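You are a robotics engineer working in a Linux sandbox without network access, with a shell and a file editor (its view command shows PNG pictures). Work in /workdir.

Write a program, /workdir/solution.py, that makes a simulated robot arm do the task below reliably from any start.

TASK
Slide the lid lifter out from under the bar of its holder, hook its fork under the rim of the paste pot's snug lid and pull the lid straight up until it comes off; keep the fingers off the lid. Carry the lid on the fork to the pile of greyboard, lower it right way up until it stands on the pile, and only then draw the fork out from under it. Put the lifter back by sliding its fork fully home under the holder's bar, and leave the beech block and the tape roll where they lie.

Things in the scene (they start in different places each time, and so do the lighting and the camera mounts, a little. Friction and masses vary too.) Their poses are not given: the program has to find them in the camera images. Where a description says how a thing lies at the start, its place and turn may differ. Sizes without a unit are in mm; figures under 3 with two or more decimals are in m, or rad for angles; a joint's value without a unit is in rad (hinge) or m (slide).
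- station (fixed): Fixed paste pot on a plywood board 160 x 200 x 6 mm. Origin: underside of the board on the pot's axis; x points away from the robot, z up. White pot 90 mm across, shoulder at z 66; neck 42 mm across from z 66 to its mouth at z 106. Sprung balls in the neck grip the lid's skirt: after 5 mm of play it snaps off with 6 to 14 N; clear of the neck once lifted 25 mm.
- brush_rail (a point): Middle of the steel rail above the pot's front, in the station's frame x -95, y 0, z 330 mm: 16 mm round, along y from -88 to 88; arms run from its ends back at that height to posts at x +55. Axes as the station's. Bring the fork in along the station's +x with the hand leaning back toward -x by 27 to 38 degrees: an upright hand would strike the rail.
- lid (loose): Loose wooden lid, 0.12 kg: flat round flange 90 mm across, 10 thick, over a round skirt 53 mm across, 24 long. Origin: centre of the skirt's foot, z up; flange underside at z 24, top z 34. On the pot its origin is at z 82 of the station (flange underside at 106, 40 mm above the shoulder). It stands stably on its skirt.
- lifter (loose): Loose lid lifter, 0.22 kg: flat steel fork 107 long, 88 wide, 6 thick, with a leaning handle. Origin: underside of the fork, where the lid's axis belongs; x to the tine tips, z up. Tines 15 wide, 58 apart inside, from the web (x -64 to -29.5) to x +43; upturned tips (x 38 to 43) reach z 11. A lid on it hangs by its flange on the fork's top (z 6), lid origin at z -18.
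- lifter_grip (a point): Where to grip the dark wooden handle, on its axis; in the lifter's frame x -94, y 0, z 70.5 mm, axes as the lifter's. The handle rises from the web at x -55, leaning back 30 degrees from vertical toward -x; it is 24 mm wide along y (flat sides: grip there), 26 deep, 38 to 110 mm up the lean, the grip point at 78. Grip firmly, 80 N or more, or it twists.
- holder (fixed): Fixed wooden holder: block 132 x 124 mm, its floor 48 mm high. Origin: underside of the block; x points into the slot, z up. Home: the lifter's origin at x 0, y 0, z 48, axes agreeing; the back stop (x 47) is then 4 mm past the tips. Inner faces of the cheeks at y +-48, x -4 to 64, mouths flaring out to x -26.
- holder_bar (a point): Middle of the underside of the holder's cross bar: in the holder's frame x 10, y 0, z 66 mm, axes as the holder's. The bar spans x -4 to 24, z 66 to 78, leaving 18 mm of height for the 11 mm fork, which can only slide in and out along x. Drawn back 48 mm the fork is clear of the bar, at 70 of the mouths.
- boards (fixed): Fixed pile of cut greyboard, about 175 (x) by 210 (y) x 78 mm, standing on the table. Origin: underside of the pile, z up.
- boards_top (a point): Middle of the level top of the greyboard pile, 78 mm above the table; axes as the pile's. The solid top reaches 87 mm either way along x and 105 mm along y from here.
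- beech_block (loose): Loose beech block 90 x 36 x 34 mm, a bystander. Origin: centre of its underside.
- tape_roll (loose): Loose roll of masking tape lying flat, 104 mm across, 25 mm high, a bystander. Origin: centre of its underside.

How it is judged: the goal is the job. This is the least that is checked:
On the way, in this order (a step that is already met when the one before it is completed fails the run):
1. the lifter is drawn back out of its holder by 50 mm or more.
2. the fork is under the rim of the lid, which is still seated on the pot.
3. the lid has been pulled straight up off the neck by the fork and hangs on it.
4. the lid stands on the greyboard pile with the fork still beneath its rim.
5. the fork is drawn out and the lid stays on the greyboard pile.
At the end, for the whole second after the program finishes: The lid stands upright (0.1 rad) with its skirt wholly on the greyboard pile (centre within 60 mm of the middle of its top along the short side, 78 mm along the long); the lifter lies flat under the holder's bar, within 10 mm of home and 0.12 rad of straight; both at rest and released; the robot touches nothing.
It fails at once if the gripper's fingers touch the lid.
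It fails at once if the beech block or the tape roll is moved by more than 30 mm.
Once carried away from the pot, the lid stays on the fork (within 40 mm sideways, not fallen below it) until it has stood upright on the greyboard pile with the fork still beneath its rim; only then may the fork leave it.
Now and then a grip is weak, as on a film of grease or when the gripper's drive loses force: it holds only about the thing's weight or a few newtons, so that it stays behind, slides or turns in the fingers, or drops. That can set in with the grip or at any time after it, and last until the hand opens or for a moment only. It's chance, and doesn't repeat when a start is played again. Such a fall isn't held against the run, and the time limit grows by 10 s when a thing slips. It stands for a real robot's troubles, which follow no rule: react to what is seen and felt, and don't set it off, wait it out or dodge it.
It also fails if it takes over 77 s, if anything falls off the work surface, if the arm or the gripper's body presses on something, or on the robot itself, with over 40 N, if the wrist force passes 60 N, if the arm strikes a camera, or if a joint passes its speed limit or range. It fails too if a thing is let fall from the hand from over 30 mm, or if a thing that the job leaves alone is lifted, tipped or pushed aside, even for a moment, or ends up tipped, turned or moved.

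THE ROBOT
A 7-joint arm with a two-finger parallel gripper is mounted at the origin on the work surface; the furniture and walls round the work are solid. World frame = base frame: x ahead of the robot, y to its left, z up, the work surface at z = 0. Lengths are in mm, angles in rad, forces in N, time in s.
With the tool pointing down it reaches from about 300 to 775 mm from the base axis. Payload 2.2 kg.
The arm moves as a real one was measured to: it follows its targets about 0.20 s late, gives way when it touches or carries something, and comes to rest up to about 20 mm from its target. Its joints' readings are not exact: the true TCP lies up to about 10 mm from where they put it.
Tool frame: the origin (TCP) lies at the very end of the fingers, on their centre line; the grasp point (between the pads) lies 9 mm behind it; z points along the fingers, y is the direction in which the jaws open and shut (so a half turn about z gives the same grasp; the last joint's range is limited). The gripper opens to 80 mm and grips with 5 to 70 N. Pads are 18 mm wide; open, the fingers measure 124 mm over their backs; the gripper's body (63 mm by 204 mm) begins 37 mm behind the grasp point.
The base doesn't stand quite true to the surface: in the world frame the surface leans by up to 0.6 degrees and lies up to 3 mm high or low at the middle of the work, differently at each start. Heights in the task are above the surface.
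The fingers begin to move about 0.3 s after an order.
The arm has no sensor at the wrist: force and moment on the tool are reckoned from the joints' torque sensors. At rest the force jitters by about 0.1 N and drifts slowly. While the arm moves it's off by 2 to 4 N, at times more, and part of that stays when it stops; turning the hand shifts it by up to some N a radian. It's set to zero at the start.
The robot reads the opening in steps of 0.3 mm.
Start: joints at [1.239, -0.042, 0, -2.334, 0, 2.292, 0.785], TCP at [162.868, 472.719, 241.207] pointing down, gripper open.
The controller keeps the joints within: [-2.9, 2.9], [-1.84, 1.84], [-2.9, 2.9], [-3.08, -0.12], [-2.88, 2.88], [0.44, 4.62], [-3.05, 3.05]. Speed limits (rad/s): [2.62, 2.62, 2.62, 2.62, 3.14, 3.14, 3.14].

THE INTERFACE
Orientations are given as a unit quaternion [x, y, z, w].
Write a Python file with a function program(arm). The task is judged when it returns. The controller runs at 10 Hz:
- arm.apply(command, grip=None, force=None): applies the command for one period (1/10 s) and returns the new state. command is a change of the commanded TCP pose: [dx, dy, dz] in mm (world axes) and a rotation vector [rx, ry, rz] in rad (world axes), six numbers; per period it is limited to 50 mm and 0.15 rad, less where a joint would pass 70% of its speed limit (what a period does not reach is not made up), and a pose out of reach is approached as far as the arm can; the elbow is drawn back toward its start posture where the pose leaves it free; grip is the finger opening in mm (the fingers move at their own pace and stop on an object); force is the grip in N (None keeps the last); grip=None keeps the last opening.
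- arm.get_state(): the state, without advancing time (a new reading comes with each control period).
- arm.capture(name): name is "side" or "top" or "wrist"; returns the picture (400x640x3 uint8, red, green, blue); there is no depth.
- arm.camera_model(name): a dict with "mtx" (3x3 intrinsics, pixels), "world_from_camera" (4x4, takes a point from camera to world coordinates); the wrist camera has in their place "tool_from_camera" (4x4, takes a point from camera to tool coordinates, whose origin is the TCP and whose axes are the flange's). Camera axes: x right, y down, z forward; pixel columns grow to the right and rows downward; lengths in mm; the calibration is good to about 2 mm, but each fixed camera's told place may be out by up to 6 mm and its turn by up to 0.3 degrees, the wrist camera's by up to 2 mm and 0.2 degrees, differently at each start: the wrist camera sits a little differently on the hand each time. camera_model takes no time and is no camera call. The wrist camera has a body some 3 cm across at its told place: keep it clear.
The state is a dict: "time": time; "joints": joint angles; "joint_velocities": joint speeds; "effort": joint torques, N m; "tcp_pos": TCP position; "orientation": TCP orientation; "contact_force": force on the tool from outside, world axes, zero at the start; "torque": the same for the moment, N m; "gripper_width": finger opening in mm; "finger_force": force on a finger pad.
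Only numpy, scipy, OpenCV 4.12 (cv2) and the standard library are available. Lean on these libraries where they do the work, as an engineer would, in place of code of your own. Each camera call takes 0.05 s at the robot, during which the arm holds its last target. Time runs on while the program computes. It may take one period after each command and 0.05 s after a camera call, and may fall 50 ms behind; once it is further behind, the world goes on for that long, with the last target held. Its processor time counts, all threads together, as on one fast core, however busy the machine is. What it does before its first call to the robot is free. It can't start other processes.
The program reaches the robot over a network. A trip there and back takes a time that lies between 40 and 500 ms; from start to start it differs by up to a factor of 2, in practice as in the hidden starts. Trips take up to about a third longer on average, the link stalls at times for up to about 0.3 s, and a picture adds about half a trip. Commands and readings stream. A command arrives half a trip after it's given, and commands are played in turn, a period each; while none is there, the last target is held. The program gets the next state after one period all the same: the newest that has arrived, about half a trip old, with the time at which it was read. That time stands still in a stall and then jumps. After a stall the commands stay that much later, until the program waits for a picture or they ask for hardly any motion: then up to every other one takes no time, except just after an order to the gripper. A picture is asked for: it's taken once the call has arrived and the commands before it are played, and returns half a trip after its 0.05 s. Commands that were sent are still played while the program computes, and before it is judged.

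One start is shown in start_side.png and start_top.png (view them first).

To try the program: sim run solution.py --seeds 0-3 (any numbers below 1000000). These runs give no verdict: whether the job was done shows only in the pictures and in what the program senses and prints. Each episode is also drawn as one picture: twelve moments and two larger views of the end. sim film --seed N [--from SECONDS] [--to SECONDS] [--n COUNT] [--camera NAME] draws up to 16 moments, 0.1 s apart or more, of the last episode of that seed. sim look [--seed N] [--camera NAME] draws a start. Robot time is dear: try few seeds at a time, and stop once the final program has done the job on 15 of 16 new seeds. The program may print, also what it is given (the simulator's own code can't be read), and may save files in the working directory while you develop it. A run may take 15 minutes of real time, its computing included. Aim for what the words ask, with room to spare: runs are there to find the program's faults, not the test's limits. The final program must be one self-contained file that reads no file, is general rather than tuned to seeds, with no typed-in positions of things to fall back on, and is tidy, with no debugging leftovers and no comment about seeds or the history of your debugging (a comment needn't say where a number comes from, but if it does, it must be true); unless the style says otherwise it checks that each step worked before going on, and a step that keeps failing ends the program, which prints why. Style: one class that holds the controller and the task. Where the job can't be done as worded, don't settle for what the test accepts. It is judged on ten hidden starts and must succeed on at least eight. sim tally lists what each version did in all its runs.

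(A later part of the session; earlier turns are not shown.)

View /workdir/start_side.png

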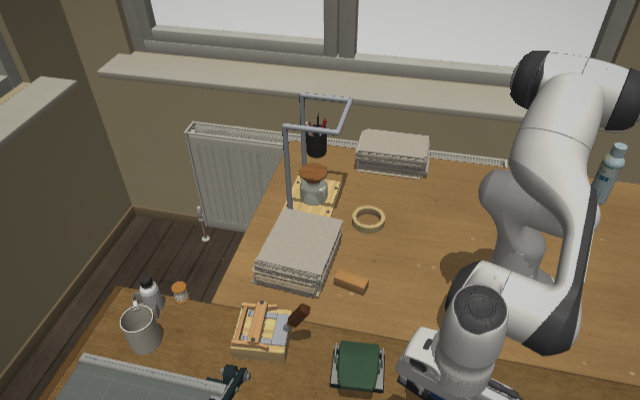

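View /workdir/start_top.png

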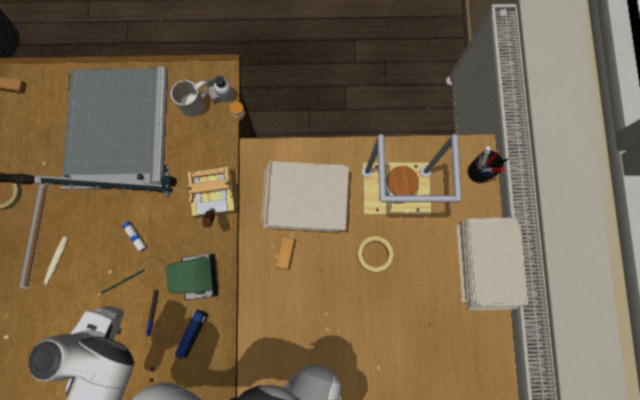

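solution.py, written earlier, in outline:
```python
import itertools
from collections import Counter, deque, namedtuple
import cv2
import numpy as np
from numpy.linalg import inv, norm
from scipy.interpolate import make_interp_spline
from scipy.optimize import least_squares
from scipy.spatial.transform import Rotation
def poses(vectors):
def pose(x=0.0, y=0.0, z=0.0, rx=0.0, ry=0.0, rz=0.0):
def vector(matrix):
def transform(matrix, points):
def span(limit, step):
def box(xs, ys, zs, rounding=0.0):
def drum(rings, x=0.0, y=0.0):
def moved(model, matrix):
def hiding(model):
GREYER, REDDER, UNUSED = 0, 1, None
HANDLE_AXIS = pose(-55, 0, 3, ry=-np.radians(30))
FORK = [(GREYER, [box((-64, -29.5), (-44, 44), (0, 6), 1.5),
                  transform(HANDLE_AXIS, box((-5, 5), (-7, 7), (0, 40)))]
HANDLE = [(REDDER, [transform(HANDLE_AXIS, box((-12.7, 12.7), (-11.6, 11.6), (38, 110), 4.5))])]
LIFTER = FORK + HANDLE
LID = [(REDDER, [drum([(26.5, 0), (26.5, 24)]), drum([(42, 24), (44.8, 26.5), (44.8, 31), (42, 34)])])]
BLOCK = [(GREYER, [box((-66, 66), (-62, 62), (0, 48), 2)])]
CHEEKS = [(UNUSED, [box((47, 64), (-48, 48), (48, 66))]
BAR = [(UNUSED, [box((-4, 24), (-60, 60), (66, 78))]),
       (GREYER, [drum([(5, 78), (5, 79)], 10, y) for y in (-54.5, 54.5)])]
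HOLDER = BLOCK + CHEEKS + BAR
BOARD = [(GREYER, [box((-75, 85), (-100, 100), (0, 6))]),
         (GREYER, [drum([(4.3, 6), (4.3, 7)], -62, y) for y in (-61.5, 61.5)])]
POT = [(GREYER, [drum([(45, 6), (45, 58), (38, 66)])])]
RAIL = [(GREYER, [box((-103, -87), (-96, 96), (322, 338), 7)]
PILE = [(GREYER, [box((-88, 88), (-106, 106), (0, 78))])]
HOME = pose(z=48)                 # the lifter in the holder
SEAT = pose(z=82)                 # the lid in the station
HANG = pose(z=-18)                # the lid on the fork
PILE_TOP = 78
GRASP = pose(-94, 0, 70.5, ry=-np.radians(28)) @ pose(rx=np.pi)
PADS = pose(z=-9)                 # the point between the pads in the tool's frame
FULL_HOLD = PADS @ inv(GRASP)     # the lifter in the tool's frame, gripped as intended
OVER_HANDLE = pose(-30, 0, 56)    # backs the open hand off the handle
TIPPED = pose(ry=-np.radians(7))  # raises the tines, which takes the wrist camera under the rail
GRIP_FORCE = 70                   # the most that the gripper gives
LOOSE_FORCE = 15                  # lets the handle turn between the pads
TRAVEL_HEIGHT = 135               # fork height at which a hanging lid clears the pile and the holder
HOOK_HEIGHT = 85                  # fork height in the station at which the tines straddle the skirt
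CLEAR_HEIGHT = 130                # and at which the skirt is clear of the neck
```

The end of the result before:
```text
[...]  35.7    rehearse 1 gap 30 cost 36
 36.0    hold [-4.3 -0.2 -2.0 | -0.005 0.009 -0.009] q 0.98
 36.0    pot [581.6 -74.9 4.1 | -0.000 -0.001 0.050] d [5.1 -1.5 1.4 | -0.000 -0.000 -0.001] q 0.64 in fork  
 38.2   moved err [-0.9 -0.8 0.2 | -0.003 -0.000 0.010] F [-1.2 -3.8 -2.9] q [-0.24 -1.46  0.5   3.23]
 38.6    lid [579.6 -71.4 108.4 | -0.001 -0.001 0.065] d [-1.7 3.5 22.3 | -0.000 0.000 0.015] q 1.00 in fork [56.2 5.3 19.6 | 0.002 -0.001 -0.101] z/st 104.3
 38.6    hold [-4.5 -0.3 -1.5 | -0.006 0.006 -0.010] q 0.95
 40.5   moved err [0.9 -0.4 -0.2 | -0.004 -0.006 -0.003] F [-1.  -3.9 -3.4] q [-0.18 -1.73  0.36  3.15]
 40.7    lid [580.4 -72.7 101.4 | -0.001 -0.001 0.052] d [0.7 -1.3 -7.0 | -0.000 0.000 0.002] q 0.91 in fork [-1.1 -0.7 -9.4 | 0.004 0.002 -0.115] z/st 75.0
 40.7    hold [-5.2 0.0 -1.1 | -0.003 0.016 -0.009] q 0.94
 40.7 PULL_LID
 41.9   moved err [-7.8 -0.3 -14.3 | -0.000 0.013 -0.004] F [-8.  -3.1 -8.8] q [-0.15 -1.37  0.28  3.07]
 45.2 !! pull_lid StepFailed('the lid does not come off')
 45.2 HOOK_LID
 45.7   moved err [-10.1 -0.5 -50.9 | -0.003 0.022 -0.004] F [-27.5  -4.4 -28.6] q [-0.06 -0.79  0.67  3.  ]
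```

```bash
cd /workdir; cat > t9.py <<'E'
from solution import *
import pickle,glob
np.set_printoptions(precision=1,suppress=True,linewidth=220)
K=np.array([1,1,1,100,100,100])
class A:
    def __init__(s,p): s.p=p
    def capture(s,n): return s.p['im']
    def get_state(s): return s.p['state']
    def camera_model(s,n): return s.p['model']
def mk(p):
    o=LidLifting.__new__(LidLifting);o.arm=A(p);return o,o.look(p['cam'])
if __name__=='__main__':
 L=pickle.load(open('d/r4b9117.pkl','rb'))['log']
 for s in L:
    if 26<s['time']<28.6 or 41.5<s['time']:
        T=pose(*s['tcp_pos'],*Rotation.from_quat(s['orientation']).as_rotvec());st=[l['station'] for l in L if 25<l['time']<26][0]
        r=transform(inv(T)@st,np.array([[-95,y,330.] for y in (-88,0,88)]));print(round(s['time'],1),r.ravel(),s['contact_force'],s['torque'])
 for f in sorted(glob.glob('old/r*.pkl'))+sorted(glob.glob('d/r*.pkl')):
    P=pickle.load(open(f,'rb'))['pics'];print(f);D=[10,10,10,.03,.03,.05]
    o,v=mk(P[1]);L1=o.refine(v,LIFTER,P[1]['fits'][1][2],D,moved(BAR,P[1]['fits'][2][2])+o.fingers());H1=o.refine(v,HOLDER,P[1]['fits'][2][2],D,moved(LIFTER,L1.where)+o.fingers())
    o,v=mk(P[2]);L2=o.refine(v,LIFTER,L1.where,D,moved(BAR,H1.where)+o.fingers(),(12,7,4,3));H2=o.refine(v,HOLDER,H1.where,D,moved(LIFTER,L2.where)+o.fingers())
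    print('  L1',vector(L1.where)*K,'H1/L1',vector(inv(L1.where)@H1.where@HOME)*K,'L2/L1',vector(inv(L1.where)@L2.where)*K,'H2/L2',vector(inv(L2.where)@H2.where@HOME)*K,'grip',vector(inv(L1.where@GRASP)@L2.where@GRASP)[:3],[round(x.share*100) for x in(L1,H1,L2,H2)])
    for i,p in enumerate(P):
        if len(p['fits'])>1 and len(p['fits'][1][0])==4 and p['stage']=='hook_lid':
            o,v=mk(p);cov=moved(LIFTER,p['fits'][0][2]@inv(GRASP))+o.fingers();S=o.refine(v,BOARD+hiding(POT)+moved(LID,SEAT),p['fits'][1][2],D,cov)
            out=[]
            for j in (1,2):
                o,v=mk(P[i+j]);l=o.refine(v,LID,P[i+j]['fits'][0][2],[10,10,10,.01,.01,.05],moved(HANDLE,P[i+j]['fits'][1][2]@inv(GRASP)));cov=moved(LIFTER,P[i+j]['fits'][1][2]@inv(GRASP))+moved(LID,l.where)+o.fingers()
                B=o.refine(v,BOARD+hiding(POT),S.where,D,cov);out+=[vector(inv(S.where@SEAT)@l.where)[:3],'B',vector(inv(S.where)@B.where)*K]
            print('  S',vector(S.where)*K,round(S.share,2),'lid',*out);break
E
python3 t9.py
```

```text
26.2 [  48.5   74.5 -138.8   58.6  -12.8 -134.2   68.6 -100.1 -129.6] [-2.1 -1.4 -6.2] [-0.2  1.4 -0.1]
26.3 [  48.6   74.3 -138.6   58.6  -13.  -134.    68.7 -100.3 -129.4] [-2.2 -1.4 -6.4] [-0.2  1.4 -0.1]
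26.4 [  48.6   74.3 -138.6   58.6  -13.  -133.9   68.6 -100.3 -129.3] [-1.7 -1.7 -6.1] [-0.3  1.3 -0.1]
26.5 [  48.6   74.2 -138.5   58.6  -13.1 -133.7   68.6 -100.4 -129. ] [-2.3 -1.1 -6.9] [-0.2  1.4 -0.1]
26.6 [  48.6   74.2 -138.2   58.6  -13.1 -133.3   68.5 -100.4 -128.5] [-2.3 -1.3 -6.6] [-0.2  1.4 -0.1]
26.7 [  48.6   74.2 -137.7   58.5  -13.1 -132.8   68.4 -100.4 -127.9] [-2.9 -1.8 -7.3] [-0.2  1.5 -0.1]
26.8 [  48.6   74.1 -137.1   58.4  -13.2 -132.1   68.2 -100.5 -127.1] [-3.3 -2.5 -8.3] [-0.4  1.6 -0.2]
26.9 [  48.7   73.9 -136.2   58.4  -13.4 -131.    68.1 -100.7 -125.9] [-3.1 -2.8 -7.6] [-0.4  1.6 -0.2]
27.0 [  48.7   73.7 -135.5   58.4  -13.6 -130.2   68.1 -100.9 -125. ] [-3.  -2.2 -8.6] [-0.3  1.6 -0.1]
27.1 [  48.7   73.7 -135.2   58.4  -13.6 -129.9   68.  -100.9 -124.6] [-3.  -2.3 -9. ] [-0.3  1.6 -0.1]
27.2 [  48.7   73.7 -135.1   58.3  -13.6 -129.9   68.  -100.9 -124.6] [-3.8 -2.5 -8.4] [-0.3  1.5 -0.1]
27.3 [  48.9   73.7 -135.2   58.3  -13.6 -129.9   67.8 -101.  -124.6] [-1.8 -3.5 -7.6] [-0.4  1.4 -0.2]
27.4 [  49.1   73.7 -135.2   58.2  -13.7 -129.9   67.4 -101.  -124.5] [-2.5 -3.9 -8. ] [-0.5  1.5 -0.3]
27.5 [  49.4   73.7 -135.1   58.1  -13.7 -129.7   66.9 -101.1 -124.3] [ -5.6  -3.5 -10. ] [-0.5  1.9 -0.2]
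27.6 [  49.5   73.8 -134.8   58.   -13.7 -129.5   66.5 -101.1 -124.1] [ -6.4  -3.6 -11.7] [-0.5  1.9 -0.2]
27.7 [  49.7   73.8 -134.6   58.   -13.7 -129.3   66.2 -101.1 -124. ] [ -6.6  -4.  -12.2] [-0.5  1.9 -0.2]
27.8 [  49.7   73.9 -134.3   57.9  -13.6 -129.1   66.1 -101.  -123.9] [ -6.2  -4.4 -12.1] [-0.5  1.9 -0.2]
27.9 [  49.6   74.  -134.    57.9  -13.4 -128.8   66.3 -100.9 -123.5] [ -5.4  -5.1 -10.3] [-0.6  1.8 -0.3]
28.0 [  49.4   74.1 -133.8   57.9  -13.4 -128.5   66.5 -100.8 -123.2] [ -5.7  -5.2 -10.5] [-0.6  1.9 -0.3]
28.1 [  49.2   74.2 -133.6   57.9  -13.2 -128.2   66.7 -100.6 -122.8] [ -6.9  -4.8 -10.8] [-0.5  2.  -0.3]
28.2 [  49.1   74.1 -133.5   58.   -13.2 -128.    66.9 -100.6 -122.6] [ -6.8  -4.7 -11. ] [-0.6  2.  -0.3]
28.3 [  48.9   74.2 -133.5   58.   -13.2 -127.9   67.1 -100.5 -122.3] [ -7.1  -4.7 -11.7] [-0.6  2.1 -0.3]
41.6 [  49.9   76.1 -144.    58.2  -11.3 -138.7   66.4  -98.8 -133.3] [-5.6 -1.1 -8.1] [-0.3  1.7 -0. ]
41.7 [  49.8   75.8 -141.5   58.1  -11.6 -136.3   66.3  -99.1 -131.1] [-7.6 -2.4 -9. ] [-0.4  1.7 -0.1]
41.8 [  49.7   75.6 -138.9   58.   -11.8 -134.    66.3  -99.3 -129. ] [-7.8 -2.7 -8.4] [-0.3  1.7 -0.1]
41.9 [  49.6   75.6 -137.4   58.   -11.9 -132.7   66.3  -99.4 -127.9] [-8.  -3.1 -8.8] [-0.4  1.8 -0.1]
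42.0 [  49.4   75.5 -135.9   57.9  -12.  -131.4   66.3  -99.5 -126.9] [-8.6 -3.3 -9. ] [-0.3  1.8 -0.1]
42.1 [  49.3   75.5 -135.5   57.9  -12.  -131.2   66.4  -99.4 -126.8] [ -7.9  -4.3 -10.3] [-0.3  1.8 -0.2]
42.2 [  49.2   75.6 -135.4   57.9  -11.8 -131.2   66.5  -99.3 -127. ] [ -8.7  -5.2 -10.1] [-0.2  1.8 -0.2]
42.3 [  49.2   75.7 -135.3   57.9  -11.8 -131.2   66.5  -99.3 -127. ] [ -8.9  -5.  -11.1] [-0.2  1.9 -0.1]
42.4 [  49.5   75.7 -135.3   57.7  -11.8 -131.1   65.9  -99.3 -126.9] [ -7.8  -4.  -10.2] [-0.2  1.8 -0.1]
42.5 [  50.    75.7 -135.3   57.7  -11.9 -131.    65.4  -99.4 -126.8] [ -7.9  -4.4 -10.7] [-0.3  1.9 -0.2]
42.6 [  50.3   75.7 -135.3   57.6  -11.9 -131.    64.8  -99.5 -126.8] [ -7.7  -4.1 -10.7] [-0.3  1.9 -0.1]
42.7 [  50.5   75.7 -135.2   57.5  -11.9 -131.    64.5  -99.6 -126.8] [ -8.8  -4.1 -11.3] [-0.3  2.1 -0.1]
42.8 [  50.5   75.7 -135.1   57.5  -11.9 -130.9   64.4  -99.5 -126.7] [ -9.1  -4.  -11.8] [-0.3  2.1 -0.1]
42.9 [  50.4   75.8 -135.    57.5  -11.8 -130.9   64.5  -99.4 -126.7] [ -9.9  -4.3 -12.5] [-0.4  2.2 -0.2]
43.0 [  50.3   75.8 -134.9   57.5  -11.8 -130.8   64.7  -99.4 -126.6] [-10.4  -4.2 -13.1] [-0.4  2.3 -0.2]
43.1 [  50.1   75.9 -134.9   57.5  -11.7 -130.7   64.8  -99.3 -126.6] [-10.7  -4.2 -13.4] [-0.4  2.4 -0.2]
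43.2 [  49.9   75.9 -134.9   57.5  -11.7 -130.7   65.   -99.3 -126.5] [-11.4  -4.1 -13.3] [-0.5  2.4 -0.2]
43.3 [  49.8   75.9 -134.9   57.5  -11.7 -130.7   65.2  -99.2 -126.5] [-12.4  -4.  -13.3] [-0.4  2.5 -0.2]
43.4 [  49.7   75.9 -134.9   57.5  -11.6 -130.7   65.3  -99.2 -126.4] [-12.8  -4.3 -14.1] [-0.5  2.5 -0.2]
43.5 [  49.6   75.9 -134.9   57.5  -11.6 -130.6   65.4  -99.2 -126.3] [-13.2  -4.2 -14.2] [-0.5  2.6 -0.2]
43.6 [  49.4   76.  -134.8   57.4  -11.6 -130.5   65.5  -99.1 -126.2] [-14.1  -4.2 -14.7] [-0.5  2.6 -0.2]
43.7 [  49.4   76.  -134.8   57.5  -11.6 -130.5   65.6  -99.1 -126.1] [-14.7  -4.4 -15.2] [-0.5  2.7 -0.2]
43.8 [  49.3   76.  -134.8   57.4  -11.5 -130.4   65.6  -99.1 -126. ] [-15.6  -4.2 -15.7] [-0.5  2.8 -0.2]
43.9 [  49.2   76.  -134.8   57.4  -11.5 -130.3   65.6  -99.  -125.9] [-15.9  -4.1 -16.2] [-0.5  2.8 -0.1]
44.0 [  49.2   76.  -134.7   57.4  -11.5 -130.3   65.6  -99.  -125.9] [-16.6  -4.1 -16.6] [-0.5  2.9 -0.1]
44.1 [  49.2   76.  -134.7   57.4  -11.5 -130.3   65.7  -99.  -125.9] [-17.1  -4.3 -16.8] [-0.5  2.9 -0.1]
44.2 [  49.1   76.  -134.6   57.3  -11.5 -130.2   65.6  -99.  -125.8] [-17.4  -4.1 -17.4] [-0.5  3.  -0.1]
44.3 [  49.    76.  -134.6   57.3  -11.5 -130.2   65.6  -99.  -125.8] [-18.   -4.1 -17.9] [-0.5  3.  -0.1]
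44.4 [  49.    76.  -134.6   57.3  -11.5 -130.2   65.6  -99.  -125.8] [-18.7  -4.1 -18.4] [-0.5  3.  -0.1]
44.5 [  49.    76.  -134.5   57.3  -11.5 -130.1   65.6  -99.  -125.8] [-19.4  -4.3 -18.7] [-0.5  3.1 -0.1]
44.6 [  48.9   76.  -134.4   57.3  -11.5 -130.1   65.6  -99.  -125.7] [-20.1  -4.1 -19.2] [-0.5  3.2 -0.1]
44.7 [  48.9   76.  -134.4   57.2  -11.5 -130.    65.5  -99.  -125.7] [-20.7  -4.2 -19.5] [-0.5  3.2 -0.1]
44.8 [  48.8   76.  -134.3   57.2  -11.5 -130.    65.5  -99.  -125.7] [-21.2  -4.  -19.8] [-0.5  3.3 -0.1]
44.9 [  48.8   76.  -134.3   57.2  -11.5 -130.    65.5  -99.  -125.6] [-22.1  -4.1 -20.1] [-0.5  3.3 -0.1]
45.0 [  48.8   76.  -134.3   57.1  -11.5 -129.9   65.5  -99.  -125.6] [-23.   -4.1 -20.3] [-0.5  3.4 -0.1]
45.1 [  48.7   76.  -134.2   57.1  -11.5 -129.9   65.5  -99.  -125.6] [-23.4  -4.1 -20.5] [-0.5  3.5 -0.1]
45.2 [  48.7   76.  -134.1   57.1  -11.5 -129.8   65.4  -99.  -125.5] [-24.1  -4.1 -20.9] [-0.6  3.6 -0.1]
45.3 [  48.7   76.  -134.1   57.   -11.5 -129.8   65.4  -99.  -125.5] [-24.7  -4.  -21.1] [-0.5  3.6 -0.1]
45.4 [  48.6   76.  -134.    57.   -11.5 -129.7   65.4  -99.  -125.4] [-25.7  -3.9 -21.4] [-0.6  3.7 -0. ]
45.5 [  48.5   76.  -134.    56.9  -11.5 -129.7   65.3  -99.  -125.4] [-27.1  -4.  -22.4] [-0.6  3.8 -0. ]
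45.6 [  48.4   76.  -133.9   56.9  -11.5 -129.6   65.3  -99.  -125.3] [-27.5  -4.3 -26. ] [-0.7  3.9 -0.1]
45.7 [  48.3   76.  -133.9   56.8  -11.5 -129.5   65.3  -98.9 -125.1] [-27.5  -4.4 -28.6] [-0.8  3.9 -0.2]
old/r204383.pkl
  L1 [646.  -27.9  52.8   1.2  -1.4  12.2] H1/L1 [ 0.9  0.6 -2.1 -0.3 -0.2  1.9] L2/L1 [-0.6 -1.2  1.  -1.   0.4 -0.9] H2/L2 [ 0.3  0.1 -1.   0.6 -1.2  3.4] grip [ 0.3 -0.3 -1.3] [100, 99, 99, 92]
  S [ 642.  -295.9    4.2    1.    -1.3  -23.1] 1.0 lid [-1.9  0.6  0.3] B [-1.2 -0.7  0.3  0.2 -0.7 -0.1] [-2.1 -1.2 -0.1] B [-2.4 -2.1 -1.3 -1.3 -0.3 -0.5]
old/r208034.pkl
  L1 [ 647.5 -269.3   49.9   -0.6   -0.5   -3.8] H1/L1 [ 1.   1.2 -0.9  0.4 -1.  -0.7] L2/L1 [-1.6 -0.4  0.5  0.6 -1.  -1.6] H2/L2 [ 0.4  1.  -1.2 -1.  -0.3  0.5] grip [-2.2 -0.7 -0.7] [92, 100, 88, 80]
  S [627.5 -39.4   2.2  -0.4  -0.7  23.1] 1.0 lid [-0.9  1.5  0.3] B [-0.3  0.9 -0.7 -0.3 -0.1 -0. ] [-1.   0.6 -0.5] B [-1.6  0.1 -2.  -0.3 -0.  -0.1]
old/r208058.pkl
  L1 [653.8 -26.1  54.3   1.   -2.3 -26.5] H1/L1 [ 0.6  0.2 -2.4 -0.3 -0.5  0.6] L2/L1 [-3.1 -0.4 -1.8 -0.   1.2 -0.7] H2/L2 [ 0.3  0.  -1.4 -0.3 -1.2  1.4] grip [-2.4 -0.2 -0.5] [100, 93, 96, 76]
  S [621.5 254.3   6.7   2.3  -1.8 -19.4] 1.0 lid [-1.8  0.4  0.5] B [-1.1 -0.9  0.6  2.3 -0.2  0.1] [-1.2 -0.2  0.4] B [-1.5 -0.4 -0.7 -2.  -0.1 -0.3]
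d/r346949.pkl
  L1 [604.9 278.5  57.5   2.   -2.6 -26.1] H1/L1 [ 1.1 -0.8 -1.8  0.1 -0.8 -0.1] L2/L1 [-1.7  0.7 -1.4  0.   0.8 -1.2] H2/L2 [ 0.6 -2.1 -1.8 -1.4 -2.1  0.3] grip [-1.3 -1.8 -0. ] [99, 99, 95, 69]
  S [ 651.7 -309.6    1.8   -0.8   -1.2  -10.3] 0.92 lid [-1.5  1.   1.4] B [-0.3  1.4 -0.1 -2.1 -0.4  0.1] [-1.1  1.4  2.6] B [-1.2  1.   0.9  0.5 -0.6  0.3]
d/r4b9117.pkl
  L1 [ 632.6 -284.9   51.1   -0.1   -2.3  -21.8] H1/L1 [ 1.  -0.9 -2.3 -0.  -0.9  2.1] L2/L1 [-1.4  0.6 -1.4  0.   0.9 -0.1] H2/L2 [ 0.5 -0.8 -0.9 -0.5 -3.1  2.1] grip [-0.9 -0.7  0.1] [100, 100, 89, 85]
  S [581.7 -75.9   4.   -0.8  -2.8   4.6] 0.94 lid [-2.7  1.5 -1.2] B [-2.1  1.4 -2.1  0.7  0.1 -0.1] [-2.6  1.7 -1.6] B [-3.3  2.  -3.2  0.3 -0.1 -0.1]
```

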